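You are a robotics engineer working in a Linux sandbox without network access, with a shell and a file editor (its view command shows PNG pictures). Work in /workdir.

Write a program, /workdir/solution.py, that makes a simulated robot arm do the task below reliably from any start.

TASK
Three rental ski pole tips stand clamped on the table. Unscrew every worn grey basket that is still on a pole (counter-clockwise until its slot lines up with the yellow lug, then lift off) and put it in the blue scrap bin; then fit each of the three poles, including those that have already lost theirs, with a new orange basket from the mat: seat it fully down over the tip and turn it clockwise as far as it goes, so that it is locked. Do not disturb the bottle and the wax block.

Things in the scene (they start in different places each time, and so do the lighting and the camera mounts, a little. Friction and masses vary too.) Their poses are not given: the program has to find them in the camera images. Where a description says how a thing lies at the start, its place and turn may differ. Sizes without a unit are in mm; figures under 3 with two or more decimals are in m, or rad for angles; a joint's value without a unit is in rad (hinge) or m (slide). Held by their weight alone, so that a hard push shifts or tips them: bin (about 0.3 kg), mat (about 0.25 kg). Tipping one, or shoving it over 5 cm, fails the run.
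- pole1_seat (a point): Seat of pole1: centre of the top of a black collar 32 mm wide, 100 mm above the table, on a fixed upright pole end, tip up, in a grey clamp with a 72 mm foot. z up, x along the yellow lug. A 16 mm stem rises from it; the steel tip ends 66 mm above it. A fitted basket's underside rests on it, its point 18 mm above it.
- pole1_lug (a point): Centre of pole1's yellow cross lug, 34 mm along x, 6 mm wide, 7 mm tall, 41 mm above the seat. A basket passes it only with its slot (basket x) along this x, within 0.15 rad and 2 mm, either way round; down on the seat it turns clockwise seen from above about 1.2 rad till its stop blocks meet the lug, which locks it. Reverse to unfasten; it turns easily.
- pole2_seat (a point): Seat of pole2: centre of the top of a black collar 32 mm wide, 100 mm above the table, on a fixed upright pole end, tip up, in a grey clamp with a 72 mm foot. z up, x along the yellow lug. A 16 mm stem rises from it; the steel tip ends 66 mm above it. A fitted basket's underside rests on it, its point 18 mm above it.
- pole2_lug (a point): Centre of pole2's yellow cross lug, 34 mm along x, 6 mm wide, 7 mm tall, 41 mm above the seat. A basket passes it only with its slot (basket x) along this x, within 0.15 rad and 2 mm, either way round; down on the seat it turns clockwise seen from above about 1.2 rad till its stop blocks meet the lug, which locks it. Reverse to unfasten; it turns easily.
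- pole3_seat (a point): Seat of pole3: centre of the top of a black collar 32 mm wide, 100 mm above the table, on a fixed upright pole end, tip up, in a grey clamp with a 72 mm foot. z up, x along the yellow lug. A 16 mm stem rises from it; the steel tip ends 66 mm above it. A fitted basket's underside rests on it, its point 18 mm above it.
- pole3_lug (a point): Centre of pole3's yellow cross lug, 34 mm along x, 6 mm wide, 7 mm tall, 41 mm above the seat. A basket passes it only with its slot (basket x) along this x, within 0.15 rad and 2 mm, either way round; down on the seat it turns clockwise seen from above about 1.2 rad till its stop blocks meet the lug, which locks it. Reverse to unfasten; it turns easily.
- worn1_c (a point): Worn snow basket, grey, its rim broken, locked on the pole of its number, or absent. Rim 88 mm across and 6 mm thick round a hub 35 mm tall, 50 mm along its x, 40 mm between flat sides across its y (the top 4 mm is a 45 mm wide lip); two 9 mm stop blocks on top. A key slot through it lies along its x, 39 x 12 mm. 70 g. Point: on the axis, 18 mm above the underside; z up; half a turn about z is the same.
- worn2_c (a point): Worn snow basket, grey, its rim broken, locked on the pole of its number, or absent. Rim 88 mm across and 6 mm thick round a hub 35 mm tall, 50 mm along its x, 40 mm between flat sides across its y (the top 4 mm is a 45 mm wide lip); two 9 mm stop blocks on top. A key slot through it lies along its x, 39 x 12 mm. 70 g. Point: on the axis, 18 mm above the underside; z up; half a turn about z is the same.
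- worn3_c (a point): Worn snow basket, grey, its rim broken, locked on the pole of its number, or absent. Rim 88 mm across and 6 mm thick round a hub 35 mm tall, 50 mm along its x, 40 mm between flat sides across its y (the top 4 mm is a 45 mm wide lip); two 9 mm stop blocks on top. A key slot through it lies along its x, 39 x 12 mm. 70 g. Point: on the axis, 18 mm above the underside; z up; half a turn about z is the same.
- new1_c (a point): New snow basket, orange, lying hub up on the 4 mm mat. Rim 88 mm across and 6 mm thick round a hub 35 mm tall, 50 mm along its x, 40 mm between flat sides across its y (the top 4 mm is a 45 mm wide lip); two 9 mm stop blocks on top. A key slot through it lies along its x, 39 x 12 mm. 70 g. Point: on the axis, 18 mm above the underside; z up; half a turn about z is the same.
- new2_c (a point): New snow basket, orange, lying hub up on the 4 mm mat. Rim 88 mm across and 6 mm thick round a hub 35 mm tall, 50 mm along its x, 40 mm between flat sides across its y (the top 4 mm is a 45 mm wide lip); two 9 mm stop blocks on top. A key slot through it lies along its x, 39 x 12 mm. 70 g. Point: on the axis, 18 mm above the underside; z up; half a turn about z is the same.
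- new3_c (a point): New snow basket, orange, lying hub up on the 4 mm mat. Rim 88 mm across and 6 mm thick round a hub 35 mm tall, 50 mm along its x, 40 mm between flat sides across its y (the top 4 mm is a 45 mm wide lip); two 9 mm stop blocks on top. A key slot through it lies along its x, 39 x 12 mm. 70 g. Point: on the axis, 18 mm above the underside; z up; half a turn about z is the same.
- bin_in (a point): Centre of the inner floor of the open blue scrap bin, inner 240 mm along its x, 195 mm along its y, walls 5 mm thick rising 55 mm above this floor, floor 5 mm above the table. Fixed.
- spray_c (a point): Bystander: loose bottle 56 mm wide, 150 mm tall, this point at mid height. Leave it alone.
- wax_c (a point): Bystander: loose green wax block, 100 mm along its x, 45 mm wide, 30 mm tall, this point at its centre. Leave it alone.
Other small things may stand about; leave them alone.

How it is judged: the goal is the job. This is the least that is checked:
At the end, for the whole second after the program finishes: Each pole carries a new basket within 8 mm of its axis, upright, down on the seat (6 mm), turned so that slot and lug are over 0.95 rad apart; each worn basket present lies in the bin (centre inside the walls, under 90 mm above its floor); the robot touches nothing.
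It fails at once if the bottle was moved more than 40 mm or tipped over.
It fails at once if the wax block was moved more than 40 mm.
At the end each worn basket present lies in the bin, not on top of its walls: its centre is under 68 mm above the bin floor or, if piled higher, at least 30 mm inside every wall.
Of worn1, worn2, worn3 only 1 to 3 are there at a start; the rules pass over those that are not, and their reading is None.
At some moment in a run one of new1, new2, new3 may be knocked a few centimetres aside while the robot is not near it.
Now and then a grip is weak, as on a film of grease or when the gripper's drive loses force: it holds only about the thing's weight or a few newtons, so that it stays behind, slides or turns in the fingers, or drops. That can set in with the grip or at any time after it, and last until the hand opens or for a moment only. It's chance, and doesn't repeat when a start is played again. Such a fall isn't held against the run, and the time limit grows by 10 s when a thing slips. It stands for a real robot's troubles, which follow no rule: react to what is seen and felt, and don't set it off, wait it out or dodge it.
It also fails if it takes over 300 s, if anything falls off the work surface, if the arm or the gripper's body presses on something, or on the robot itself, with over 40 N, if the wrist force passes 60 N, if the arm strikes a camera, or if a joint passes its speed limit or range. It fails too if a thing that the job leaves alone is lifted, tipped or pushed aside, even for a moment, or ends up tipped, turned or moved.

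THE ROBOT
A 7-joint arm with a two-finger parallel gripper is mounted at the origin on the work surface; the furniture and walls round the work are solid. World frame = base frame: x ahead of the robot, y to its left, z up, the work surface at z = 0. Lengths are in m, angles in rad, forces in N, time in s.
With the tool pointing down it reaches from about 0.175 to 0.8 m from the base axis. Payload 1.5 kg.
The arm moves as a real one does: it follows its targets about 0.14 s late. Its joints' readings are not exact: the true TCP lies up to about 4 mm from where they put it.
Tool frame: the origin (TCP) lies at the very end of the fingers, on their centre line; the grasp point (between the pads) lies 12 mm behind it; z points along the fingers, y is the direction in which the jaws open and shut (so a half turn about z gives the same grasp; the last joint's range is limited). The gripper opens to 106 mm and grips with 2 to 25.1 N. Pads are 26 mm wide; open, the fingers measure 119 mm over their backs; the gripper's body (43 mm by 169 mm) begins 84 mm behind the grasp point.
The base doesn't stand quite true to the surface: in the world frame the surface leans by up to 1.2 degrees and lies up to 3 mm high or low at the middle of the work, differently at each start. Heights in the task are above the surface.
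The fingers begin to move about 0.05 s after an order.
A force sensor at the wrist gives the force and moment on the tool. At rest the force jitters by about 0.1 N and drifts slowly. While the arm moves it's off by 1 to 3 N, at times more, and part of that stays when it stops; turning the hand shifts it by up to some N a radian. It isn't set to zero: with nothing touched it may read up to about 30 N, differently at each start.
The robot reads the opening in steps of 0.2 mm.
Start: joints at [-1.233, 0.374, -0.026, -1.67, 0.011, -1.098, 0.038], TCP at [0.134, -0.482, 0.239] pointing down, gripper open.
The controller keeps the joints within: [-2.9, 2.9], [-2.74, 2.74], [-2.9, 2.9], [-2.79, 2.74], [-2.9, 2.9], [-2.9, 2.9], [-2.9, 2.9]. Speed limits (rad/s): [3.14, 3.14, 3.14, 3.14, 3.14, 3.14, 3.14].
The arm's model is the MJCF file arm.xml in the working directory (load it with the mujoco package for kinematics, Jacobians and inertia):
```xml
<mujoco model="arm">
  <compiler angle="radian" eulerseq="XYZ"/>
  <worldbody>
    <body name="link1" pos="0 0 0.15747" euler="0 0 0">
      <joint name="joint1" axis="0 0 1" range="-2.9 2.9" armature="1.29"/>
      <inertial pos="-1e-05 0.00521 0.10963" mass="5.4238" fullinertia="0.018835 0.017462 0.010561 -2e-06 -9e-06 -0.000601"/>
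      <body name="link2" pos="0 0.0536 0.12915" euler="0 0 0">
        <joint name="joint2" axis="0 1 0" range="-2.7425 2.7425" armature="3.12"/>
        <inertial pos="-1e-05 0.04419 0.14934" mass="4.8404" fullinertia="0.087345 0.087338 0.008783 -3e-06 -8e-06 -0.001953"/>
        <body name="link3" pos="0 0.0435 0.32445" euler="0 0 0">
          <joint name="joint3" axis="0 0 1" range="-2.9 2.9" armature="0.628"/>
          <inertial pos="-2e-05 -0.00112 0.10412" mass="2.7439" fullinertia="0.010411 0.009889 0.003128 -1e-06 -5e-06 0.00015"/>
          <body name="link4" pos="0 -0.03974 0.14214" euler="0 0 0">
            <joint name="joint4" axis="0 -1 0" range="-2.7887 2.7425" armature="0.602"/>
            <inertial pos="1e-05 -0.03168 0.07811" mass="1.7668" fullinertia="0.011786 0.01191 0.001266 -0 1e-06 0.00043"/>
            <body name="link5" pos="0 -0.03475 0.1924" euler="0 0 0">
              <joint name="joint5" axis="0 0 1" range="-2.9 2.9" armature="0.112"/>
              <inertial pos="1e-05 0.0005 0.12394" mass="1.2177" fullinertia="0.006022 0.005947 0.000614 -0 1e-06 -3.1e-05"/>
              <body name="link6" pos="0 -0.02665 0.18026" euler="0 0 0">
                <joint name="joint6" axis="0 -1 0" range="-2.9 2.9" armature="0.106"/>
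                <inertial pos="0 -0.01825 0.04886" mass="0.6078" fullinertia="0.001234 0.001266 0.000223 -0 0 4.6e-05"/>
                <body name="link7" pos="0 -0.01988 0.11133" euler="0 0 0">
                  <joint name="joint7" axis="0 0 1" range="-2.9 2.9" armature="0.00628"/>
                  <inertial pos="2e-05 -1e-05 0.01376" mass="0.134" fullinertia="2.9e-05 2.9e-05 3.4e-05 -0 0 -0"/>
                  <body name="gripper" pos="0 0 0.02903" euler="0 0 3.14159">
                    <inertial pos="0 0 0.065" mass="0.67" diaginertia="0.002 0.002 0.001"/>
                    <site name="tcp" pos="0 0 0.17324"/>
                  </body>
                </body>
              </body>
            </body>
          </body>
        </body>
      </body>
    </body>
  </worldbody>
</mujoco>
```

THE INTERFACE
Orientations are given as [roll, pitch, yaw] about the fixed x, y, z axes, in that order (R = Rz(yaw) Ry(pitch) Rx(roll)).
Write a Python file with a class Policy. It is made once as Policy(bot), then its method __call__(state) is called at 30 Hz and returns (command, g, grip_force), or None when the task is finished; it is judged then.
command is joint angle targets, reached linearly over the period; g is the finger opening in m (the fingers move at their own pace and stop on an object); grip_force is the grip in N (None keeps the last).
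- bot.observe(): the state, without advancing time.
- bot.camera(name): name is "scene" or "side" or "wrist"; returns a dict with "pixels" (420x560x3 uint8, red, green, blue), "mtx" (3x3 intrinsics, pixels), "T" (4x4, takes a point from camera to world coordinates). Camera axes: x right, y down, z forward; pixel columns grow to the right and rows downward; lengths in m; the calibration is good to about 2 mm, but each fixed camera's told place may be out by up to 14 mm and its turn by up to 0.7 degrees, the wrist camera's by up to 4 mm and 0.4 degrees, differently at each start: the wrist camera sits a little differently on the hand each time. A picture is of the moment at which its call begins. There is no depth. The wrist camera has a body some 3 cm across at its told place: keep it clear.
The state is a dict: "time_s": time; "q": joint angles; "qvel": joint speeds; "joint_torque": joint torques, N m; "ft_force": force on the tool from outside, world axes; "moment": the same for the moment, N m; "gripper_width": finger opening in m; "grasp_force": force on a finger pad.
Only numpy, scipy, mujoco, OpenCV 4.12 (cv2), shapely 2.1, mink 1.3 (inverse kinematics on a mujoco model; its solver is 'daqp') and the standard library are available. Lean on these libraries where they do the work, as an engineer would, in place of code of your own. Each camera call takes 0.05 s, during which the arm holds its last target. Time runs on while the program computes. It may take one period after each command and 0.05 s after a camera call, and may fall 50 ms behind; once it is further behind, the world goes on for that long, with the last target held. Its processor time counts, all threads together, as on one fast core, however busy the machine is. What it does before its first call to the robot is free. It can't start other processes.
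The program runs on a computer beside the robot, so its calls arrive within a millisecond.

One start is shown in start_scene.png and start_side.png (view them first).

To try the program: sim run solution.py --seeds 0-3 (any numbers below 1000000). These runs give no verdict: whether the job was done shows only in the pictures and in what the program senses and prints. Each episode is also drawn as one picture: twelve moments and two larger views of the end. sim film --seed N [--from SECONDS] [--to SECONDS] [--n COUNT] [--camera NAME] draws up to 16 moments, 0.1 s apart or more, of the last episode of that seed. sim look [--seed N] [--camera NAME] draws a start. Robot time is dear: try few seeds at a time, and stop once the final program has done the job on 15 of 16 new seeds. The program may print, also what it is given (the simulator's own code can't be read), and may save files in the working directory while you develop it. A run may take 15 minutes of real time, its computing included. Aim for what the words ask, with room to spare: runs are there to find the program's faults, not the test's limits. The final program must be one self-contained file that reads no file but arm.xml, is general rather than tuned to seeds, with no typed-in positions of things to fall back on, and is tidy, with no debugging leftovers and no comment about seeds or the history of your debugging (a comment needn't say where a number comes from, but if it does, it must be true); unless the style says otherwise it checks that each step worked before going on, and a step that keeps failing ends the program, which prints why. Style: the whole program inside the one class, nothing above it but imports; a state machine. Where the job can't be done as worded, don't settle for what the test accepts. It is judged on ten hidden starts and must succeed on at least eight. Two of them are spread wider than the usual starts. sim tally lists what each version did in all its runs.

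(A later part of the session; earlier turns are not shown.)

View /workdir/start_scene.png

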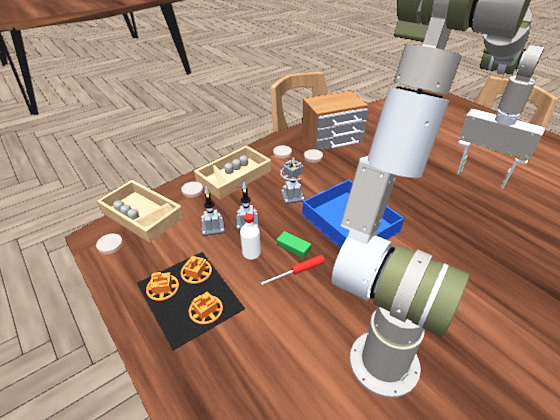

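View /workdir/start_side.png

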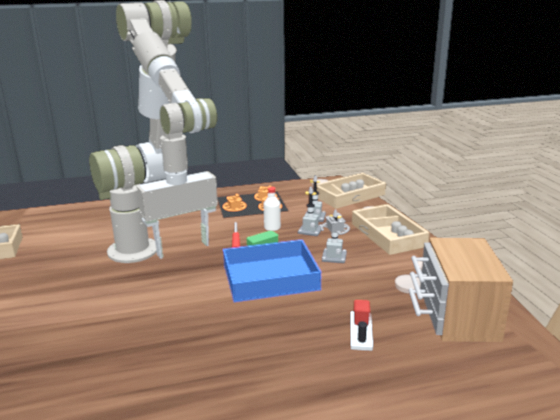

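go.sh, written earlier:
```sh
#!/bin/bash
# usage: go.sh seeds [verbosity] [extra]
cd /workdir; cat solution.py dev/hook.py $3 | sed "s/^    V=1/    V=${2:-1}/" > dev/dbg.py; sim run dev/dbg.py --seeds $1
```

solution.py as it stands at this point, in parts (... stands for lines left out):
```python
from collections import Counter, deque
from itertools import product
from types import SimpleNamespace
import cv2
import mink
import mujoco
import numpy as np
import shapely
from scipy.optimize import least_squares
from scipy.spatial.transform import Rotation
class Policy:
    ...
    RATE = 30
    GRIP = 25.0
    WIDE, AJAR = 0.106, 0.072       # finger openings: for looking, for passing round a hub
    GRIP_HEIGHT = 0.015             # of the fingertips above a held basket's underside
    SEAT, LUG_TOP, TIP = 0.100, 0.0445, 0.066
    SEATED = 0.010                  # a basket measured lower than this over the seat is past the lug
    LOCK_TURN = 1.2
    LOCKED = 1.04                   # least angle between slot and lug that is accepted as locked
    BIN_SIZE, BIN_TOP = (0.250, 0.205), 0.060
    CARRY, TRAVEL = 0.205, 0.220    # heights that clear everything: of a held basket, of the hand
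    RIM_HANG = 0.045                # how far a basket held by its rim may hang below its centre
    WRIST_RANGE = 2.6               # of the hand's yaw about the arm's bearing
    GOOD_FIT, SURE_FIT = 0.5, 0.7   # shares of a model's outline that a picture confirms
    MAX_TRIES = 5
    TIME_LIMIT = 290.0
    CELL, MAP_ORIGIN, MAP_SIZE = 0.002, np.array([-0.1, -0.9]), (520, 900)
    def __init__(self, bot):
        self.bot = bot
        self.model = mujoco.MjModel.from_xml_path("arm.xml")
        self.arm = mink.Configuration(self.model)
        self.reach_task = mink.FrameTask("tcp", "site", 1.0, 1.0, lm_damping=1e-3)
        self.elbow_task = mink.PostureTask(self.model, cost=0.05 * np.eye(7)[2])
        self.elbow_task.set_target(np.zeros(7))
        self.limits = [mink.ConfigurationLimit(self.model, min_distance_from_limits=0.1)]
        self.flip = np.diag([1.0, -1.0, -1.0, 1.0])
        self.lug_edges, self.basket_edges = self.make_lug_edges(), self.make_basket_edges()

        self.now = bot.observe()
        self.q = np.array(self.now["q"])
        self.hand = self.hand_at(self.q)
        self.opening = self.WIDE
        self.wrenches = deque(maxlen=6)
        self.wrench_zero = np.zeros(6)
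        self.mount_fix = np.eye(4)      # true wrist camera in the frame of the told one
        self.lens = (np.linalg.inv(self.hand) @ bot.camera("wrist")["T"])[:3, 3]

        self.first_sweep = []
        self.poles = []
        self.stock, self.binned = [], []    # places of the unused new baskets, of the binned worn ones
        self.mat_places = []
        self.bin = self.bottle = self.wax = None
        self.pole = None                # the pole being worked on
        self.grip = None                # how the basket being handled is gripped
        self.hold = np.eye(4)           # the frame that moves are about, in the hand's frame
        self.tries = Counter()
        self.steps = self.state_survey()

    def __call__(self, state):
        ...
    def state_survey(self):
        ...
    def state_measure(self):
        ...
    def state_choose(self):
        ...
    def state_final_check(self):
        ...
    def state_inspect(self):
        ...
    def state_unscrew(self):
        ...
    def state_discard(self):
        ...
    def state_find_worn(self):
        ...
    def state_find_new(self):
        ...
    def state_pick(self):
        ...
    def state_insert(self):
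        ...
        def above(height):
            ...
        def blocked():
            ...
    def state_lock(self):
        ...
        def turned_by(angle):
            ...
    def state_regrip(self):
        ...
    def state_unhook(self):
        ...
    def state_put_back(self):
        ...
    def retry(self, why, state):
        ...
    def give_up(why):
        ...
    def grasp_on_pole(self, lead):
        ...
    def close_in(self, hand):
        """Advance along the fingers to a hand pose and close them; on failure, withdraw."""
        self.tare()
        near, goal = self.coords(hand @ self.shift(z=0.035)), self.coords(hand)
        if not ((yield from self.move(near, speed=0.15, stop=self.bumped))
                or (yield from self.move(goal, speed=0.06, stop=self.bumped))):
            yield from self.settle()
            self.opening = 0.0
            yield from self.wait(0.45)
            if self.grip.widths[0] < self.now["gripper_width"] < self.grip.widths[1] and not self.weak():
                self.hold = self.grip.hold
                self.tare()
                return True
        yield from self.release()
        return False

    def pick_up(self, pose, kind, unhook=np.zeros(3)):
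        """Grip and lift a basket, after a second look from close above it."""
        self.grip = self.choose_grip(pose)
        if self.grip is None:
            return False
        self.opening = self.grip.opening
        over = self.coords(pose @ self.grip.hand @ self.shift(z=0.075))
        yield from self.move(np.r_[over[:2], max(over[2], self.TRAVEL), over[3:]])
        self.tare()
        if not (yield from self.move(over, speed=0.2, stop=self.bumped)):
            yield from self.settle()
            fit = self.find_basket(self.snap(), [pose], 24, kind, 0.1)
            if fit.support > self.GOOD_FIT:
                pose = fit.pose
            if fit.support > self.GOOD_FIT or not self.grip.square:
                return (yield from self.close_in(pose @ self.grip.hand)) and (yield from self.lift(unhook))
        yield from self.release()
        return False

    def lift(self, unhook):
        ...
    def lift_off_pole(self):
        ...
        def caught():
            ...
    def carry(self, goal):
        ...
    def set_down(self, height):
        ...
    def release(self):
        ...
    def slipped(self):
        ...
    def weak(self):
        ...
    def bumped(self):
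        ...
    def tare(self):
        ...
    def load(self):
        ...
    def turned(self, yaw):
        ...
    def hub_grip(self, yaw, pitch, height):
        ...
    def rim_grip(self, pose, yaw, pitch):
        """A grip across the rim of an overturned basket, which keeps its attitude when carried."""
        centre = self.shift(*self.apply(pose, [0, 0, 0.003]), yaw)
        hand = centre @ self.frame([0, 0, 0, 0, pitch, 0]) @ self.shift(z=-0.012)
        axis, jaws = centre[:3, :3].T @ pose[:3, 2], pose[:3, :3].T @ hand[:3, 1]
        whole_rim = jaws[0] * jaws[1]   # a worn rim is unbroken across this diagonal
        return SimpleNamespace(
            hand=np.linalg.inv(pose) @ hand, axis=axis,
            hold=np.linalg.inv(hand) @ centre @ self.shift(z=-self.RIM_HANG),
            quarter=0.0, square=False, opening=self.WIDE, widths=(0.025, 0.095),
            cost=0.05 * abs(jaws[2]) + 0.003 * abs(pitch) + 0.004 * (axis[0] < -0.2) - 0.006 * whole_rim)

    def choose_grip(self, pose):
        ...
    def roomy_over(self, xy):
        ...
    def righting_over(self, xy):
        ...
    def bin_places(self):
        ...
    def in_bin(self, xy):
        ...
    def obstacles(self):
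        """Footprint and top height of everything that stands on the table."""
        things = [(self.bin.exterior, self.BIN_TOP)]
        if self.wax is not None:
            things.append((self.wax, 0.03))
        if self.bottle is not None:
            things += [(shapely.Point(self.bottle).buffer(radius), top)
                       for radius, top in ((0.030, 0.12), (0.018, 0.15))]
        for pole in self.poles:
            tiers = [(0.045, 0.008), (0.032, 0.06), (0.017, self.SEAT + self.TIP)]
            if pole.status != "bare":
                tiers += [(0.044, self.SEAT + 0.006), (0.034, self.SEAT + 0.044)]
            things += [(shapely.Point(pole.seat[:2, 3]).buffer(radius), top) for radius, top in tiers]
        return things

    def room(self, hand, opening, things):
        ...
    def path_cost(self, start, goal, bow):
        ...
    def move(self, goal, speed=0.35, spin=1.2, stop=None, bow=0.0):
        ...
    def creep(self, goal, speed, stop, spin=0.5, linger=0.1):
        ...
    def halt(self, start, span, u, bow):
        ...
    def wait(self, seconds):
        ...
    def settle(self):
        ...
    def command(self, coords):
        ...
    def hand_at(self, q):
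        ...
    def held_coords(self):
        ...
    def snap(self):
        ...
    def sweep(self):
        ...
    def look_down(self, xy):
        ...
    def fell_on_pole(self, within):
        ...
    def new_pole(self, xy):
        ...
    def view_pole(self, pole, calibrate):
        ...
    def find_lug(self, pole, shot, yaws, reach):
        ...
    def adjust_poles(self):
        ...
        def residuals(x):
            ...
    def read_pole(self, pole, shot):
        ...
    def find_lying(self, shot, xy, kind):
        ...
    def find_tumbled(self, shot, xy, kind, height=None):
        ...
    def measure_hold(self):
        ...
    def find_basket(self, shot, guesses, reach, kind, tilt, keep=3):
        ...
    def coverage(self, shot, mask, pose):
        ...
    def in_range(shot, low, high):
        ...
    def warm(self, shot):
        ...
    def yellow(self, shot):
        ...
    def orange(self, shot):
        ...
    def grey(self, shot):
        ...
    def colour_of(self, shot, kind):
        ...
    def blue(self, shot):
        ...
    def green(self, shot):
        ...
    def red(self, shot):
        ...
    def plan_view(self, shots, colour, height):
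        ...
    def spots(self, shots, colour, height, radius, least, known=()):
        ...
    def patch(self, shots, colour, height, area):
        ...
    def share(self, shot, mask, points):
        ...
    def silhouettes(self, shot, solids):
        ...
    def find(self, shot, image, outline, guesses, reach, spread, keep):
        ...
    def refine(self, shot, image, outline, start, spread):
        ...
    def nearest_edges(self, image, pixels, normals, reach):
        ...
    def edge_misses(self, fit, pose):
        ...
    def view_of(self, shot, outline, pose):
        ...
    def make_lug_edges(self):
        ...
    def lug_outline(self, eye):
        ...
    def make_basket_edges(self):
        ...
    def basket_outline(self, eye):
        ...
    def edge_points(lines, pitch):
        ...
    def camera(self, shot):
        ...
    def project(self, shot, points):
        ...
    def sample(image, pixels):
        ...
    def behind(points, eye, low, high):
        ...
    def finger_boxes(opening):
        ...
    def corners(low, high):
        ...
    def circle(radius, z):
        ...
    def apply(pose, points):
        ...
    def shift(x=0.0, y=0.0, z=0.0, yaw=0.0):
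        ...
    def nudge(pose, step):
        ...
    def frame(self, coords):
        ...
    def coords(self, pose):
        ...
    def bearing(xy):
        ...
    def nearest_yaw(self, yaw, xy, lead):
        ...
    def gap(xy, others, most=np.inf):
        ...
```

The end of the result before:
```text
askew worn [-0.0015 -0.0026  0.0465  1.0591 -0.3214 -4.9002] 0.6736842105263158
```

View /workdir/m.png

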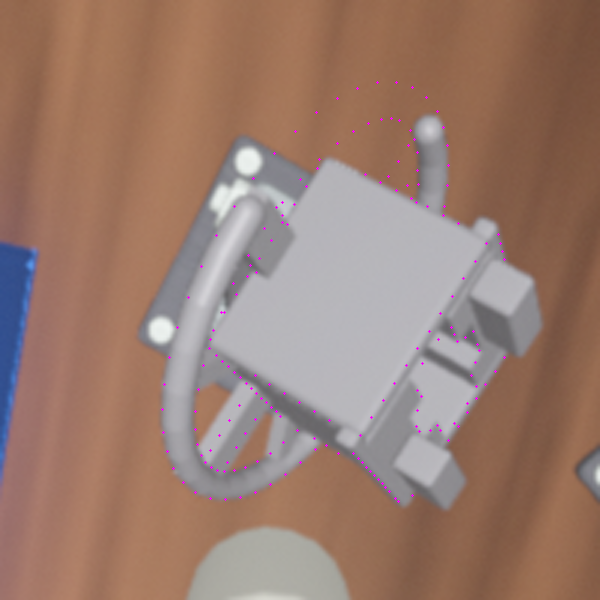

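```bash
cd /workdir; sed -i 's/@ self.shift(z=-0.012)/@ self.shift(z=-0.015)/' solution.py; dev/go.sh 13 1 dev/perch.py| grep -v -e mount -e bottle; dev/go.sh 15-16 1 dev/perch.py| grep -v -e mount -e bottle
```

```text
seed 13: ran (129.97 s, 6.09 s of it while the program computed)
  peaks (forces smoothed over 0.04 s; joint_speed as a share of its limit): {'wrist_N': 30.7, 'joint_speed': 0.7}
  printed:
      21.4 read bare None sup 0.00
      21.4 read worn [-0.24  0.12  1.58  0.    0.01  1.09] sup 0.81
      21.4 read worn [-0.29 -0.01  2.21  0.    0.01  1.09] sup 0.82
      30.4 INJECT perch worn
    31 s: a worn basket was dropped; trying again.
      32.8 fit 15 worn [ 0.5567  0.1195  0.1469  0.3694 -0.1014  0.5629] sup 0.69 cpu 3.06
      32.8 read askew [-2.21 -0.87 46.68  0.37 -0.1   2.29] sup 0.70
      36.2 grip [ 0.5566  0.1195  0.147   0.3688 -0.1004  0.563 ] (array([ 0.5544,  0.1112,  0.1684,  0.3688, -0.1004,  0.563 ]), True, np.float64(0.0016), 0.023425568979820822)
    75 s: could not pick up a new basket; trying again.
      85.9 INJECT perch new
    87 s: a new basket was dropped; trying again.
      89.2 read bare None sup 0.00
    104 s: could not pick up a new basket; trying again.
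    110 s: could not pick up a new basket; trying again.
    116 s: could not pick up a new basket; trying again.
    122 s: could not pick up a new basket; trying again.
    Giving up: could not pick up a new basket.
      saved 202465
seed 13 drawn, picture: /workdir/pics/film_35_13.png
1 run
seed 15: ran (186.11 s, 8.26 s of it while the program computed)
  peaks (forces smoothed over 0.04 s; joint_speed as a share of its limit): {'wrist_N': 11.21, 'joint_speed': 0.81}
  printed:
      20.3 read bare None sup 0.00
      20.3 read worn [-0.3   0.86  0.88  0.02  0.    1.09] sup 0.83
      20.3 read worn [-0.18  0.67  1.61  0.02  0.    1.09] sup 0.83
      28.9 INJECT perch worn
    30 s: a worn basket was dropped; trying again.
      32.5 read bare None sup 0.00
      42.5 fit 23 worn [0.5675 0.0093 0.0443 0.2648 3.1151 2.9937] sup 0.74 cpu 2.77
      42.5 grip [0.5675 0.0093 0.0443 0.2648 3.1151 2.9937] (array([ 0.5719,  0.0089,  0.027 , -0.0254, -0.2989, -0.0848]), False, np.float64(0.0012777239156912471), 0.02325085743249378)
      88.2 INJECT perch new
    89 s: a new basket was dropped; trying again.
      90.6 fit 29 new [ 0.5803 -0.1999  0.1492 -1.0708 -0.6112  2.1254] sup 0.43 cpu 2.56
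      90.6 read askew [-2.23  1.57 46.52 -0.9  -0.61  1.42] sup 0.75
      125.9 hold True [  0.3  -0.4 -15.5] [-0.001  0.005  0.003] sup 0.92
      135.7 read locked [0.02 1.01 1.86 0.02 0.   1.09] sup 0.96
      146.1 hold True [  0.5  -0.3 -15.6] [0.    0.002 0.003] sup 0.90
      146.1 INJECT bad yaw
    150 s: a new basket did not pass the lug; trying again.
      150.6 hold True [  0.5  -0.3 -15.6] [-0.     0.002  0.003] sup 0.91
      150.6 INJECT bad xy
      160.7 read locked [-1.78 -0.34  2.09  0.02  0.    1.07] sup 0.98
      170.9 hold True [  0.3  -0.4 -15.6] [-0.001  0.005  0.003] sup 0.91
      181.4 read locked [0.22 0.63 2.22 0.02 0.   1.09] sup 0.97
      183.0 read locked [0.   0.99 1.74 0.02 0.   1.09] sup 0.98
      184.2 read locked [-1.76 -0.33  2.05  0.02  0.    1.07] sup 0.98
    Done: three new baskets locked, 2 worn in the bin.
      saved 238219
seed 16: ran (191.62 s, 9.4 s of it while the program computed)
  peaks (forces smoothed over 0.04 s; joint_speed as a share of its limit): {'wrist_N': 9.46, 'joint_speed': 0.68}
  printed:
      20.4 read bare None sup 0.00
      20.4 read bare None sup 0.00
      20.4 read worn [-0.08 -0.4   1.83 -0.01  0.01  1.09] sup 0.81
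    26 s: could not grip a worn basket; trying again.
      28.1 read worn [-0.2  -0.53  2.23 -0.01  0.01  1.09] sup 0.84
      36.8 INJECT perch worn
    38 s: a worn basket was dropped; trying again.
      39.2 read worn [-0.59 -0.47 46.61  0.01 -0.    2.34] sup 0.83
      61.9 INJECT perch new
    63 s: a new basket was dropped; trying again.
      64.4 read bare None sup 0.00
      75.5 fit 28 new [ 0.6829 -0.3369  0.0515  2.5203 -1.8321 -2.5631] sup 0.88 cpu 3.24
    85 s: a new basket could only be gripped awkwardly; trying again.
      99.7 fit 30 new [0.493  0.2331 0.0451 1.809  0.9995 0.5009] sup 0.79 cpu 2.78
    109 s: a new basket could only be gripped awkwardly; trying again.
      130.4 hold True [  0.    0.1 -15.7] [0.    0.002 0.002] sup 0.91
      140.5 read locked [-0.   -0.31  1.79 -0.01  0.01  1.09] sup 0.97
      150.9 hold True [  0.    0.1 -15.5] [0.    0.    0.001] sup 0.90
      150.9 INJECT bad yaw
    155 s: a new basket did not pass the lug; trying again.
      155.5 hold True [ -0.6  -0.4 -11.6] [-0.014  0.007  0.004] sup 0.92
      155.5 INJECT bad xy
      166.4 read locked [-1.73  0.14  2.53 -0.01  0.01  1.07] sup 0.95
      176.3 hold True [ -0.1   0.2 -15.7] [0.001 0.002 0.003] sup 0.93
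      186.8 read locked [ 0.05 -0.48  2.19 -0.01  0.01  1.09] sup 0.96
      188.6 read locked [-0.01 -0.3   1.68 -0.01  0.01  1.09] sup 0.95
      189.8 read locked [-1.7   0.16  2.51 -0.01  0.01  1.07] sup 0.95
    Done: three new baskets locked, 1 worn in the bin.
      saved 212877
seed 15 drawn, picture: /workdir/pics/film_37_15.png
seed 16 drawn, picture: /workdir/pics/film_37_16.png
2 run
```

```bash
cd /workdir; python -m dev.lg 202465 101.5 103.3 2; python -c "
from dev.u import *
p=policy();sh,f,l=loadrun(202465)
for x in f[-4:]: print(x[0],p.coords(x[2]),x[3])
b=cv2.resize(cv2.imread(f'pics/film_35_13.png')[675:,600:],(560,420))
cv2.imwrite('m.png',np.hstack([sh[-2].rgb.astype(np.uint8)[...,::-1],sh[-1].rgb.astype(np.uint8)[...,::-1],b]))"
```

View /workdir/m.png

```text
101.52 pick [ 0.7761  0.0401  0.1904 -1.1357] [ 1.   0.3 24.4] [-0.19  0.58  0.2   0.01  0.01  0.03] 0.0720 0.0
101.58 pick [ 0.7761  0.0401  0.1738 -1.1357] [ 0.8  0.1 32.7] [-0.13 -0.14 -0.41  0.    0.01  0.04] 0.0720 0.0
101.65 pick [ 0.7761  0.0401  0.1555 -1.1357] [ 0.8  0.1 39.4] [ 0.29 -0.41  0.34  0.01  0.    0.04] 0.0720 0.0
101.72 pick [ 0.7761  0.0401  0.1372 -1.1357] [ 1.   0.2 44.1] [-0.45 -0.71  1.68  0.02  0.    0.05] 0.0720 0.0
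101.78 pick [ 0.7761  0.0401  0.1206 -1.1357] [ 1.2  0.2 44.3] [-1.13 -0.    1.44  0.01  0.02  0.04] 0.0720 0.0
101.85 pick [ 0.7761  0.0401  0.1071 -1.1357] [ 0.7  0.2 39.3] [-0.65  0.45 -0.21  0.01  0.01  0.05] 0.0720 0.0
101.92 pick [ 0.7761  0.0401  0.0977 -1.1357] [ 0.1  0.3 31. ] [-0.71  0.35 -0.45  0.01  0.02  0.03] 0.0720 0.0
101.98 pick [ 0.7761  0.0401  0.0926 -1.1357] [-0.3  0.4 21.2] [-0.47  0.69 -0.77  0.01  0.01  0.04] 0.0720 0.0
102.05 pick [ 0.7761  0.0401  0.091  -1.1357] [-0.6  0.3 11.5] [-0.9  -1.1  -0.86  0.01 -0.    0.04] 0.0720 0.0
102.12 pick [ 0.7761  0.0401  0.0968 -1.1357] [-0.5  0.1  0.1] [-5.7   0.64 15.99  0.36  0.35  0.15] 0.0720 9.5
102.18 pick [ 0.7761  0.0401  0.0968 -1.1357] [2.1 0.2 0.2] [ 1.62  0.82  7.14  0.08 -0.01  0.05] 0.0720 4.6
102.25 pick [ 0.7761  0.0401  0.0968 -1.1357] [2.  0.1 0.4] [-0.31  0.12  2.44  0.13 -0.1   0.05] 0.0720 0.6
102.32 pick [ 0.7761  0.0401  0.0968 -1.1357] [1.6 0.1 0.4] [ 0.83  0.15  3.22  0.07 -0.23  0.05] 0.0720 2.0
102.38 pick [ 0.7761  0.0401  0.0968 -1.1357] [ 1.2 -0.1  0.5] [ 0.01 -0.01  3.25  0.01 -0.27  0.02] 0.0728 2.2
102.45 pick [ 0.7761  0.0401  0.0968 -1.1357] [-2.7 -1.9  1. ] [-7.09 -1.5   6.69 -0.24  1.04  0.03] 0.0818 3.2
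102.52 pick [ 0.7761  0.0401  0.0968 -1.1357] [-4.4 -2.7  1.2] [-9.44 -1.11  8.31 -0.06  1.49  0.11] 0.0857 4.3
102.58 pick [ 0.7761  0.0401  0.0968 -1.1357] [-4.8 -2.9  1.3] [-10.01  -2.     8.73  -0.29   1.59   0.05] 0.0865 4.5
102.65 pick [ 0.7761  0.0401  0.0968 -1.1357] [-4.9 -3.   1.3] [-10.3   -1.5    8.77  -0.12   1.63   0.09] 0.0869 4.5
102.72 pick [ 0.7761  0.0401  0.0968 -1.1357] [-4.9 -3.   1.3] [-10.29  -1.74   8.67  -0.22   1.61   0.09] 0.0869 4.5
102.78 pick [ 0.7761  0.0401  0.0969 -1.1357] [-4.9 -3.   1.3] [-10.19  -1.41   8.7   -0.16   1.61   0.09] 0.0869 4.5
102.85 pick [ 0.7761  0.0401  0.0986 -1.1357] [-4.9 -3.  -0.4] [-10.52  -1.4    8.82  -0.18   1.62   0.09] 0.0869 4.5
102.92 pick [ 0.7761  0.0401  0.1039 -1.1357] [-4.9 -3.  -5.8] [-9.77 -1.79  8.15 -0.19  1.56  0.09] 0.0869 4.3
102.98 pick [ 0.7761  0.0401  0.1138 -1.1357] [ -0.3  -1.4 -16.1] [ 2.27  1.12  0.16  0.11 -0.23  0.04] 0.0869 0.0
103.05 pick [ 0.7761  0.0401  0.1277 -1.1357] [ -2.6  -0.3 -28.3] [-0.86  0.6  -1.73  0.05  0.05  0.06] 0.0869 0.0
103.12 pick [ 0.7761  0.0401  0.1447 -1.1357] [ -2.7  -0.3 -37.9] [-1.36 -0.14 -2.29  0.05  0.02  0.05] 0.0871 0.0
103.18 pick [ 0.7761  0.0401  0.163  -1.1357] [ -1.6  -1.  -42.5] [-1.3  -0.13 -1.17  0.01  0.01  0.04] 0.0871 0.0
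103.25 pick [ 0.7761  0.0401  0.1809 -1.1357] [ -0.8  -0.9 -43.5] [-0.65  0.02 -0.21  0.    0.01  0.03] 0.0871 0.0
37 [0.7754 0.0405 0.0009 0.0037 0.0095 2.0069] 0.99
38 [0.7752 0.0406 0.0005 0.0082 0.0169 2.0066] 0.91
39 [0.7754 0.0405 0.0009 0.0044 0.0096 2.0074] 0.985
40 [0.7752 0.0407 0.0003 0.0088 0.0166 2.0063] 0.9090909090909091
```

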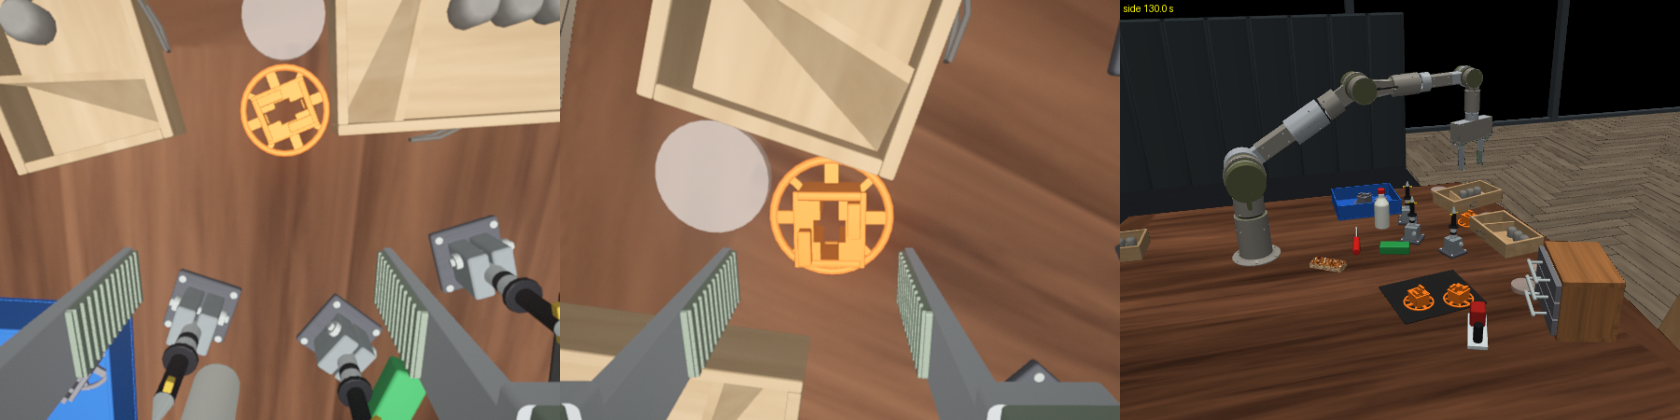

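```bash
cd /workdir; python - <<'E'
from dev.ed import Ed
e=Ed()
e.rep('''        self.mat_places = []
''','''        self.mat_places = []
        self.felt = []                  # unseen obstacles met while reaching for a basket
''')
e.rep('''        if not ((yield from self.move(near, speed=0.15, stop=self.bumped))
                or (yield from self.move(goal, speed=0.06, stop=self.bumped))):''','''        if (yield from self.descend(near, 0.12)) and (yield from self.descend(goal, 0.06)):''')
e.rep('''                self.hold = self.grip.hold
''','''                self.hold, self.felt = self.grip.hold, []
''')
e.rep("if not (yield from self.move(over, speed=0.2, stop=self.bumped)):","if (yield from self.descend(over, 0.12)):")
e.rep('''    def pick_up(self''','''    def descend(self, goal, speed):
        """Move the empty hand down; if it is stopped, note that something is under the fingers."""
        if not (yield from self.move(goal, speed, stop=self.bumped)):
            return True
        tips = self.apply(self.hand, [(0, side * (self.opening / 2 + 0.004), 0) for side in (1, -1)])
        self.felt += [(shapely.Point(tip[:2]), tip[2]) for tip in tips]
        return False

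    def pick_up(self''')
e.rep("things = [(self.bin.exterior, self.BIN_TOP)]","things = [(self.bin.exterior, self.BIN_TOP)] + self.felt")
e.save()
E
cat solution.py | sed -n 1,560p; awk 'length>112' solution.py
```

```text
from collections import Counter, deque
from itertools import product
from types import SimpleNamespace

import cv2
import mink
import mujoco
import numpy as np
import shapely
from scipy.optimize import least_squares
from scipy.spatial.transform import Rotation


class Policy:
    """Replaces the baskets of three ski poles, guided by the wrist camera and the force sensor.

    A state machine: each state_* method is a generator that yields once per control period and
    returns the next state (None ends the program).

    Poses are 4x4 matrices with z up. The hand's frame lies at the TCP, x towards the camera and
    the jaws along y; a basket's at the centre of its underside; a pole's at its seat.
    """

    RATE = 30
    GRIP = 25.0
    WIDE, AJAR = 0.106, 0.072       # finger openings: for looking, for passing round a hub
    GRIP_HEIGHT = 0.015             # of the fingertips above a held basket's underside
    SEAT, LUG_TOP, TIP = 0.100, 0.0445, 0.066
    SEATED = 0.010                  # a basket measured lower than this over the seat is past the lug
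    LOCK_TURN = 1.2
    LOCKED = 1.04                   # least angle between slot and lug that is accepted as locked
    BIN_SIZE, BIN_TOP = (0.250, 0.205), 0.060
    CARRY, TRAVEL = 0.205, 0.220    # heights that clear everything: of a held basket, of the hand
    RIM_HANG = 0.045                # how far a basket held by its rim may hang below its centre
    WRIST_RANGE = 2.6               # of the hand's yaw about the arm's bearing
    GOOD_FIT, SURE_FIT = 0.5, 0.7   # shares of a model's outline that a picture confirms
    MAX_TRIES = 5
    TIME_LIMIT = 290.0
    CELL, MAP_ORIGIN, MAP_SIZE = 0.002, np.array([-0.1, -0.9]), (520, 900)

    def __init__(self, bot):
        self.bot = bot
        self.model = mujoco.MjModel.from_xml_path("arm.xml")
        self.arm = mink.Configuration(self.model)
        self.reach_task = mink.FrameTask("tcp", "site", 1.0, 1.0, lm_damping=1e-3)
        self.elbow_task = mink.PostureTask(self.model, cost=0.05 * np.eye(7)[2])
        self.elbow_task.set_target(np.zeros(7))
        self.limits = [mink.ConfigurationLimit(self.model, min_distance_from_limits=0.1)]
        self.flip = np.diag([1.0, -1.0, -1.0, 1.0])
        self.lug_edges, self.basket_edges = self.make_lug_edges(), self.make_basket_edges()

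        self.now = bot.observe()
        self.q = np.array(self.now["q"])
        self.hand = self.hand_at(self.q)
        self.opening = self.WIDE
        self.wrenches = deque(maxlen=6)
        self.wrench_zero = np.zeros(6)
        self.mount_fix = np.eye(4)      # true wrist camera in the frame of the told one
        self.lens = (np.linalg.inv(self.hand) @ bot.camera("wrist")["T"])[:3, 3]

        self.first_sweep = []
        self.poles = []
        self.stock, self.binned = [], []    # places of the unused new baskets, of the binned worn ones
        self.mat_places = []
        self.felt = []                  # unseen obstacles met while reaching for a basket
        self.bin = self.bottle = self.wax = None
        self.pole = None                # the pole being worked on
        self.grip = None                # how the basket being handled is gripped
        self.hold = np.eye(4)           # the frame that moves are about, in the hand's frame
        self.tries = Counter()
        self.steps = self.state_survey()

    def __call__(self, state):
        self.now = state
        self.wrenches.append(np.r_[state["ft_force"], state["moment"]])
        while True:
            try:
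                next(self.steps)
                return self.q, self.opening, self.GRIP
            except StopIteration as finished:
                if finished.value is None:
                    return None
                self.steps = finished.value()

    # ------------------------------------------------------------------ states

    def state_survey(self):
        """Find everything roughly from high above."""
        shots = self.first_sweep = yield from self.sweep()
        lugs = self.spots(shots, self.yellow, self.SEAT + self.LUG_TOP, 0.02, 0.02)
        self.poles = [self.new_pole(xy) for xy in lugs[:6]]
        self.stock = self.spots(shots, self.orange, 0.02, 0.04, 0.3)[:3]
        self.mat_places = list(self.stock)
        self.bin = self.patch(shots, self.blue, self.BIN_TOP, np.prod(self.BIN_SIZE))
        self.wax = self.patch(shots, self.green, 0.03, 0.1 * 0.045)
        self.bottle = next(iter(self.spots(shots, self.red, 0.15, 0.014, 0.3)), None)
        if len(self.poles) < 3 or self.bin is None or not self.stock:
            return self.retry("the poles, the bin and the new baskets were not all seen", self.state_survey)
        return self.state_measure

    def state_measure(self):
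        """Measure the poles closely, and with them how the camera sits on the hand."""
        found = []
        for pole in self.poles:
            if len(found) < 3 and (yield from self.view_pole(pole, calibrate=not found)):
                found.append(pole)
        if len(found) < 3:
            return self.retry("fewer than three poles were recognised", self.state_survey)
        self.poles = found
        self.adjust_poles()
        for pole in found:
            self.read_pole(pole, pole.views[0].shot)
        return self.state_choose

    def state_choose(self):
        """Pick the next job: all worn baskets come off before any new one goes on."""
        yield
        if self.now["time_s"] > self.TIME_LIMIT:
            return self.give_up("out of time")
        for status, state in (("unknown", self.state_inspect), ("askew", self.state_unhook),
                              ("worn", self.state_unscrew), ("loose", self.state_regrip),
                              ("bare", self.state_pick)):
            poles = [pole for pole in self.poles if pole.status == status]
            if poles:
                # The poles beside the mat stay bare longest, which leaves the hand room there.
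                self.pole = max(poles, key=lambda pole: min(
                    (np.linalg.norm(pole.seat[:2, 3] - xy) for xy in self.stock), default=0.0))
                return state
        return self.state_final_check

    def state_final_check(self):
        """See that the work on later poles has left the earlier ones locked."""
        for pole in self.poles:
            if pole is not self.pole:
                self.read_pole(pole, (yield from self.look_down(pole.seat[:2, 3])))
        if any(pole.status != "locked" for pole in self.poles):
            return self.retry("a fitted basket is no longer locked", self.state_choose)
        print("Done: three new baskets locked, %d worn in the bin." % len(self.binned))
        return None

    def state_inspect(self):
        """Look at what the current pole carries."""
        shot = yield from self.look_down(self.pole.seat[:2, 3])
        self.read_pole(self.pole, shot)
        if self.pole.status == "unknown":
            return self.retry("cannot tell what is on a pole", self.state_choose)
        return self.state_choose

    def state_unscrew(self):
        """Grip the worn basket, turn its slot to the lug and lift it off."""
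        pole = self.pole
        pole.status = "unknown"
        if not (yield from self.grasp_on_pole(lead=0.5)):
            return self.retry("could not grip a worn basket", self.state_choose)
        seat, here = self.coords(pole.seat), self.held_coords()
        if here[2] < seat[2] + self.SEATED:
            goal = np.r_[seat[:2], here[2], 0, 0, here[5] + self.turned(here[5])]
            yield from self.move(goal, spin=0.9)
            yield from self.settle()
        if not (yield from self.lift_off_pole()):
            return self.retry("a worn basket did not come off", self.state_choose)
        pole.status = "bare"
        return self.state_discard

    def state_discard(self):
        """Carry the worn basket to the bin, set it down and see that it lies there."""
        goal = self.roomy_over(max(self.bin_places(), key=lambda xy: self.gap(xy, self.binned, 0.085)))
        if (yield from self.carry(goal)):
            yield from self.set_down(0.010)
            shot = yield from self.look_down(goal[:2])
            for xy in self.spots([shot], self.grey, 0.025, 0.035, 0.2, self.binned):
                if self.in_bin(xy):
                    self.binned.append(xy)
                    return self.state_choose
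        return self.retry("a worn basket was dropped", self.state_find_worn)

    def state_find_worn(self):
        """Find a fallen worn basket as something grey that was not there at first; pick it up."""
        if (yield from self.fell_on_pole(0.1)):
            return self.state_choose
        shots = yield from self.sweep()
        for shot, before in zip(shots, self.first_sweep):
            shot.old = cv2.dilate(self.grey(before).view(np.uint8), np.ones((3, 3))) > 0
        cleared = [pole for pole in self.poles if pole.status == "bare"]
        for rough in self.spots(shots, lambda shot: self.grey(shot) & ~shot.old,
                                0.025, 0.035, 0.1, self.binned)[:3]:
            if self.in_bin(rough):
                self.binned.append(rough)
                return self.state_choose
            if self.gap(rough, [pole.seat[:2, 3] for pole in cleared]) < 0.04:
                continue
            pose = self.find_lying((yield from self.look_down(rough)), rough, "worn")
            if pose is not None:
                if (yield from self.pick_up(pose, "worn")):
                    return self.state_discard
                return self.retry("could not pick up a fallen worn basket", self.state_find_worn)
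        if (yield from self.fell_on_pole(np.inf)):
            return self.state_choose
        return self.retry("a fallen worn basket was not found", self.state_find_worn)

    def state_find_new(self):
        """Find again all the new baskets that are not on a pole."""
        if (yield from self.fell_on_pole(0.1)):
            return self.state_choose
        shots = yield from self.sweep()
        bare = [pole for pole in self.poles if pole.status == "bare"]
        self.stock = [xy for xy in self.spots(shots, self.orange, 0.02, 0.04, 0.3)
                      if self.gap(xy, [pole.seat[:2, 3] for pole in bare]) > 0.04][:len(bare)]
        if len(self.stock) < len(bare):
            for pole in bare:
                pole.status = "unknown"
        return self.state_choose

    def state_pick(self):
        """Look afresh at a new basket, which may have been knocked, and pick it up."""
        if not self.stock:
            return self.retry("no new basket was found", self.state_find_new)
        self.stock.sort(key=lambda xy: self.gap(xy, [pole.seat[:2, 3] for pole in self.poles]))
        rough = self.stock.pop(0)
        shot = yield from self.look_down(rough)
        xy = min(self.spots([shot], self.orange, 0.02, 0.04, 0.3),
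                 key=lambda xy: np.linalg.norm(xy - rough), default=None)
        if xy is None or np.linalg.norm(xy - rough) > 0.12:
            return self.retry("a new basket is not where it was", self.state_find_new)
        if np.linalg.norm(xy - rough) > 0.03:
            shot = yield from self.look_down(xy)
        pose = self.find_lying(shot, xy, "new")
        if pose is None:
            return self.retry("a new basket was not recognised", self.state_find_new)
        if not (yield from self.pick_up(pose, "new")):
            self.stock.append(xy)
            return self.retry("could not pick up a new basket", self.state_choose)
        if self.grip.square:
            return self.state_insert
        return self.retry("a new basket could only be gripped awkwardly", self.state_put_back)

    def state_insert(self):
        """Carry the new basket to the pole, see how it sits in the hand and lower it to the seat."""
        seat = self.coords(self.pole.seat)
        seat[5] = self.nearest_yaw(seat[5] + self.grip.quarter, seat, lead=-self.LOCK_TURN / 2)

        def above(height):
            return seat + [0, 0, height, 0, 0, 0]

        def blocked():
            return self.load()[2] > 7 or self.slipped()

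        if not (yield from self.carry(above(self.CARRY - seat[2]))):
            return self.retry("a new basket was dropped", self.state_find_new)
        yield from self.settle()
        if not self.slipped() and not self.measure_hold():
            return self.retry("a new basket has shifted in the hand", self.state_put_back)
        if not self.slipped():
            yield from self.move(above(self.TIP + 0.005), speed=0.08, stop=blocked)
        # Slowly where a contact is to be expected: at the top of the lug and at the seat.
        for height, speed in ((self.LUG_TOP + 0.005, 0.03), (self.LUG_TOP - 0.005, 0.015),
                              (0.009, 0.04), (-0.006, 0.012)):
            if blocked() or (yield from self.creep(above(height), speed, blocked)):
                break
        if self.slipped():
            return self.retry("a new basket slipped over the pole", self.state_find_new)
        if self.held_coords()[2] < seat[2] + self.SEATED:
            return self.state_lock
        if (yield from self.lift_off_pole()):
            return self.retry("a new basket did not pass the lug", self.state_insert)
        return self.retry("a new basket stuck on the pole", self.state_find_new)

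    def state_lock(self):
        """Turn the seated basket clockwise until the stop is felt, and let go."""
        here = self.held_coords()
        aligned = here[5] + self.turned(here[5] - self.grip.quarter)

        def turned_by(angle):
            return np.r_[self.pole.seat[:2, 3], here[2], 0, 0, aligned - angle]

        # The moment's zero shifts as the hand turns, so it is taken just short of the stop.
        yield from self.move(turned_by(self.LOCK_TURN - 0.2), spin=0.8)
        yield from self.settle()
        yield from self.creep(turned_by(self.LOCK_TURN + 0.12), 0.01, lambda: self.load()[5] > 0.25, 0.15)
        yield from self.release()
        self.pole.status = "unknown"
        return self.state_choose

    def state_regrip(self):
        """Take hold again of a new basket that is on its pole but not locked."""
        pole = self.pole
        if (yield from self.grasp_on_pole(lead=-0.3)):
            if pole.basket[2, 3] < pole.seat[2, 3] + self.SEATED:
                return self.retry("a new basket is seated but not locked", self.state_lock)
            if (yield from self.lift_off_pole()):
                pole.status = "bare"
                return self.retry("a new basket is not down on its seat", self.state_insert)
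        return self.retry("could not grip a loose basket again", self.state_find_new)

    def state_unhook(self):
        """Take off a fallen basket that hangs askew on the tip."""
        pole = self.pole
        pole.status = "bare"
        worn = pole.kind == "worn"
        if (yield from self.pick_up(pole.basket, pole.kind, unhook=0.03 * pole.basket[:3, 2])):
            return self.state_discard if worn else self.state_put_back
        return self.retry("could not take a basket off a tip",
                          self.state_find_worn if worn else self.state_find_new)

    def state_put_back(self):
        """Lay a badly held new basket on the mat, tipped towards upright, to be gripped afresh."""
        xy = max(self.mat_places, key=lambda xy: self.gap(xy, self.stock, 0.095) + 0.1 * self.gap(
            xy, [pole.seat[:2, 3] for pole in self.poles]))
        goal = self.roomy_over(xy) if self.grip.axis is None else self.righting_over(xy)
        if not (yield from self.carry(np.r_[goal[:3], 0, 0, goal[5]])):
            return self.retry("a new basket was dropped", self.state_find_new)
        if self.grip.axis is not None:
            self.hold = self.hold @ self.shift(z=self.RIM_HANG)
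            goal[2] += self.RIM_HANG
            yield from self.move(goal, spin=0.5)
        yield from self.set_down(0.003 if self.grip.axis is None else 0.045)
        self.stock.append(xy)
        return self.state_choose

    def retry(self, why, state):
        """Go on with the given state, unless the same thing keeps going wrong at this pole."""
        key = why, id(self.pole)
        self.tries[key] += 1
        if self.tries[key] >= self.MAX_TRIES or self.now["time_s"] > self.TIME_LIMIT:
            return self.give_up(why)
        print("%.0f s: %s; trying again." % (self.now["time_s"], why))
        return state

    @staticmethod
    def give_up(why):
        print("Giving up: %s." % why)

    # ------------------------------------------------------------------ handling

    def grasp_on_pole(self, lead):
        """Grip the current pole's basket by its flat sides, leaving wrist range for the turn."""
        basket = self.coords(self.pole.basket)
        basket[3:] = 0, 0, self.nearest_yaw(basket[5], basket, lead)
        self.grip = self.hub_grip(0.0, 0.0, self.GRIP_HEIGHT)
        self.opening = self.grip.opening
        yield from self.move(np.r_[basket[:2], max(self.TRAVEL, basket[2] + 0.07), basket[3:]])
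        return (yield from self.close_in(self.frame(basket) @ self.grip.hand))

    def close_in(self, hand):
        """Advance along the fingers to a hand pose and close them; on failure, withdraw."""
        self.tare()
        near, goal = self.coords(hand @ self.shift(z=0.035)), self.coords(hand)
        if (yield from self.descend(near, 0.12)) and (yield from self.descend(goal, 0.06)):
            yield from self.settle()
            self.opening = 0.0
            yield from self.wait(0.45)
            if self.grip.widths[0] < self.now["gripper_width"] < self.grip.widths[1] and not self.weak():
                self.hold, self.felt = self.grip.hold, []
                self.tare()
                return True
        yield from self.release()
        return False

    def descend(self, goal, speed):
        """Move the empty hand down; if it is stopped, note that something is under the fingers."""
        if not (yield from self.move(goal, speed, stop=self.bumped)):
            return True
        tips = self.apply(self.hand, [(0, side * (self.opening / 2 + 0.004), 0) for side in (1, -1)])
        self.felt += [(shapely.Point(tip[:2]), tip[2]) for tip in tips]
        return False

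    def pick_up(self, pose, kind, unhook=np.zeros(3)):
        """Grip and lift a basket, after a second look from close above it."""
        self.grip = self.choose_grip(pose)
        if self.grip is None:
            return False
        self.opening = self.grip.opening
        over = self.coords(pose @ self.grip.hand @ self.shift(z=0.075))
        yield from self.move(np.r_[over[:2], max(over[2], self.TRAVEL), over[3:]])
        self.tare()
        if (yield from self.descend(over, 0.12)):
            yield from self.settle()
            fit = self.find_basket(self.snap(), [pose], 24, kind, 0.1)
            if fit.support > self.GOOD_FIT:
                pose = fit.pose
            if fit.support > self.GOOD_FIT or not self.grip.square:
                return (yield from self.close_in(pose @ self.grip.hand)) and (yield from self.lift(unhook))
        yield from self.release()
        return False

    def lift(self, unhook):
        """Raise the held basket, first drawing it along 'unhook'; if that fails, put it back."""
        here = self.held_coords()
        if unhook.any():
            clear, speed = here + np.r_[unhook + [0, 0, 0.01], 0, 0, 0], 0.02
        else:
            clear, speed = self.coords(self.hand @ self.shift(z=0.06) @ self.hold), 0.1
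        for goal, speed in ((clear, speed), (np.r_[clear[:2], self.CARRY, here[3:]], 0.2)):
            if (yield from self.move(goal, speed,
                                     stop=lambda: self.weak() or np.linalg.norm(self.load()[:3]) > 15)):
                if not self.slipped() and self.held_coords()[2] > here[2] + 0.015:
                    yield from self.move(here + [0, 0, 0.015, 0, 0, 0], 0.1,
                                         stop=lambda: self.slipped() or self.bumped())
                yield from self.release()
                return False
        return True

    def lift_off_pole(self):
        """Raise the held basket clear of the tip, rocking it if it catches; on failure, let go."""
        def caught():
            return self.load()[2] < -9 or self.slipped()

        for rock in (0.0, 0.08, -0.16):
            if self.weak():
                break
            if rock:
                yield from self.move(self.held_coords() + [0, 0, -0.001, 0, 0, rock])
            here = self.held_coords()
            if not ((yield from self.creep(here + [0, 0, 0.01, 0, 0, 0], 0.02, caught, linger=0))
                    or (yield from self.move(np.r_[here[:2], self.CARRY, here[3:]], 0.07, stop=caught))):
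                return True
        yield from self.release()
        return False

    def carry(self, goal):
        """Take the held basket to the goal, passing beside rather than over standing things."""
        start = self.held_coords()
        bow = min((np.r_[side * (goal - start)[1::-1] * [-1, 1], 0, 0, 0, 0]
                   for side in np.linspace(-0.4, 0.4, 17)),
                  key=lambda bow: self.path_cost(start, goal, bow))
        return not (yield from self.move(goal, speed=0.25, stop=self.slipped, bow=bow))

    def set_down(self, height):
        """Lower the held basket until it touches or reaches the given height, and let go."""
        goal = self.held_coords()
        yield from self.settle()
        goal[2] = height + 0.06
        if not (yield from self.move(goal, speed=0.15, stop=self.bumped)):
            goal[2] = height
            yield from self.creep(goal, 0.04, lambda: self.load()[2] > 4, linger=0.1)
        yield from self.release()

    def release(self):
        """Open the fingers, draw them back along their length and rise to travel height."""
        self.opening = min(self.WIDE, max(self.AJAR, self.now["gripper_width"] + 0.015))
        self.hold = np.eye(4)
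        yield from self.wait(0.45)
        if self.hand[2, 2] < np.cos(0.1):
            yield from self.move(self.coords(self.hand @ self.shift(z=0.06)), speed=0.1)
            here = self.held_coords()
            yield from self.move(np.r_[here[:2], max(here[2], self.TRAVEL), here[3:]], speed=0.2)
        here = self.held_coords()
        yield from self.move(np.r_[here[:2], max(here[2], self.TRAVEL), 0, 0, here[5]], 0.2, 0.6)

    def slipped(self):
        """Whether the fingers have closed further than anything of the held basket would let them."""
        return self.now["gripper_width"] < self.grip.widths[0] - 0.006

    def weak(self):
        return self.slipped() or self.now["grasp_force"] < self.GRIP / 3

    def bumped(self):
        return np.linalg.norm(self.load()[:3]) > 8

    def tare(self):
        self.wrench_zero = np.mean(self.wrenches, axis=0)

    def load(self):
        """Force and moment on the hand since the last tare."""
        return (self.wrenches[-1] + self.wrenches[-2]) / 2 - self.wrench_zero

    # ------------------------------------------------------------------ planning

    def turned(self, yaw):
        """How far a slot at this yaw stands clockwise from the current pole's lug."""
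        return (self.coords(self.pole.seat)[5] - yaw + 1.25) % np.pi - 1.25

    def hub_grip(self, yaw, pitch, height):
        """A grip on an upright basket's hub. Only a square one is exact enough for inserting."""
        quarters, skew = divmod(yaw + np.pi / 4, np.pi / 2)
        skew = abs(skew - np.pi / 4)
        hand = self.shift(z=height, yaw=yaw) @ self.frame([0, 0, 0, 0, pitch, 0])
        width = 0.050 if quarters % 2 else 0.045
        return SimpleNamespace(
            hand=hand, hold=np.linalg.inv(hand) @ self.shift(yaw=yaw), axis=None,
            quarter=quarters % 2 * np.pi / 2, square=skew < 0.01 and pitch == 0,
            opening=self.AJAR + 0.012 * skew, widths=(width - 0.003, width + 0.003 + 0.05 * skew),
            cost=0.001 * (quarters % 2) + 0.2 * (height - self.GRIP_HEIGHT)
            + (skew > 0.01) * (0.008 + 0.002 * skew) + (pitch != 0) * (0.006 + 0.003 * abs(pitch)))

    def rim_grip(self, pose, yaw, pitch):
        """A grip across the rim of an overturned basket, which keeps its attitude when carried."""
        centre = self.shift(*self.apply(pose, [0, 0, 0.003]), yaw)
        hand = centre @ self.frame([0, 0, 0, 0, pitch, 0]) @ self.shift(z=-0.015)
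        axis, jaws = centre[:3, :3].T @ pose[:3, 2], pose[:3, :3].T @ hand[:3, 1]
        whole_rim = jaws[0] * jaws[1]   # a worn rim is unbroken across this diagonal
        return SimpleNamespace(
            hand=np.linalg.inv(pose) @ hand, axis=axis,
            hold=np.linalg.inv(hand) @ centre @ self.shift(z=-self.RIM_HANG),
            quarter=0.0, square=False, opening=self.WIDE, widths=(0.025, 0.095),
            cost=0.05 * abs(jaws[2]) + 0.003 * abs(pitch) + 0.004 * (axis[0] < -0.2) - 0.006 * whole_rim)

    def choose_grip(self, pose):
        """The most exact grip on a lying basket that leaves the hand room; None if there is none."""
        yaws, pitches = np.arange(24) * np.pi / 12, (0.0, 0.3, -0.3)
        if pose[2, 2] > np.cos(0.8):
            grips = [self.hub_grip(*choice) for choice in product(yaws, pitches, (self.GRIP_HEIGHT, 0.023))]
        else:
            lean = self.bearing(pose[:2, 2])
            grips = [self.rim_grip(pose, lean + yaw, pitch) for yaw, pitch in product(yaws, pitches)
                     if abs(np.sin(yaw)) * np.linalg.norm(pose[:2, 2]) < 0.3]
        things, best, best_merit = self.obstacles(), None, -np.inf
        for grip in sorted(grips, key=lambda grip: grip.cost):
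            hand = pose @ grip.hand
            twist = abs(self.coords(hand)[5] - self.bearing(hand[:2, 3]))
            if twist < self.WRIST_RANGE and hand[2, 2] > np.cos(0.7) and best_merit < 0.012 - grip.cost:
                room = min(self.room(hand, grip.opening, things),
                           self.room(hand @ self.shift(z=0.04), grip.opening, things))
                merit = min(room, 0.012) - grip.cost - 0.0005 * twist - 0.01 * (1 - hand[2, 2])
                if room > 0.001 and merit > best_merit:
                    best, best_merit = grip, merit
        return best

    def roomy_over(self, xy):
        """Carrying coordinates over a place, turned so that the hand has room when it comes down."""
        things, held = self.obstacles(), np.linalg.inv(self.hold)
        yaw = max(self.bearing(xy) + np.array([0, 0.5, -0.5, 1, -1, 1.5, -1.5]), key=lambda yaw: min(
            0.02, self.room(self.shift(*xy, 0.005, yaw) @ held, self.grip.opening, things)))
        return np.r_[xy, self.CARRY, 0, 0, yaw]

    def righting_over(self, xy):
        """Coordinates that tip an overturned basket towards upright, the hand leaning outwards."""
        outwards = self.bearing(xy) + np.copysign(np.pi / 2, xy[1])
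        backwards = self.grip.axis[0] > -0.2
        pitch = np.arcsin(np.linalg.inv(self.hold)[0, 2])
        angle = 1.1 + (pitch if backwards else -pitch)
        return np.r_[xy, self.CARRY, -angle * np.sin(outwards), angle * np.cos(outwards),
                     outwards - backwards * np.copysign(np.pi, xy[1])]

    def bin_places(self):
        """Three places in the bin where baskets lie clear of each other and of the walls."""
        corners = np.array(self.bin.exterior.coords)[:4]
        sides = sorted((corners[1] - corners[0], corners[2] - corners[1]), key=np.linalg.norm)
        across, along = (side / np.linalg.norm(side) for side in sides)
        return [corners.mean(axis=0) + a * along + b * across
                for a, b in ((0.0, 0.036), (0.052, -0.036), (-0.052, -0.036))]

    def in_bin(self, xy):
        return self.bin.buffer(-0.02).contains(shapely.Point(xy))

    def obstacles(self):
        """Footprint and top height of everything that stands on the table."""
        things = [(self.bin.exterior, self.BIN_TOP)] + self.felt
        if self.wax is not None:
            things.append((self.wax, 0.03))
        if self.bottle is not None:
            things += [(shapely.Point(self.bottle).buffer(radius), top)
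                       for radius, top in ((0.030, 0.12), (0.018, 0.15))]
        for pole in self.poles:
            tiers = [(0.045, 0.008), (0.032, 0.06), (0.017, self.SEAT + self.TIP)]
            if pole.status != "bare":
                tiers += [(0.044, self.SEAT + 0.006), (0.034, self.SEAT + 0.044)]
            things += [(shapely.Point(pole.seat[:2, 3]).buffer(radius), top) for radius, top in tiers]
        return things
```

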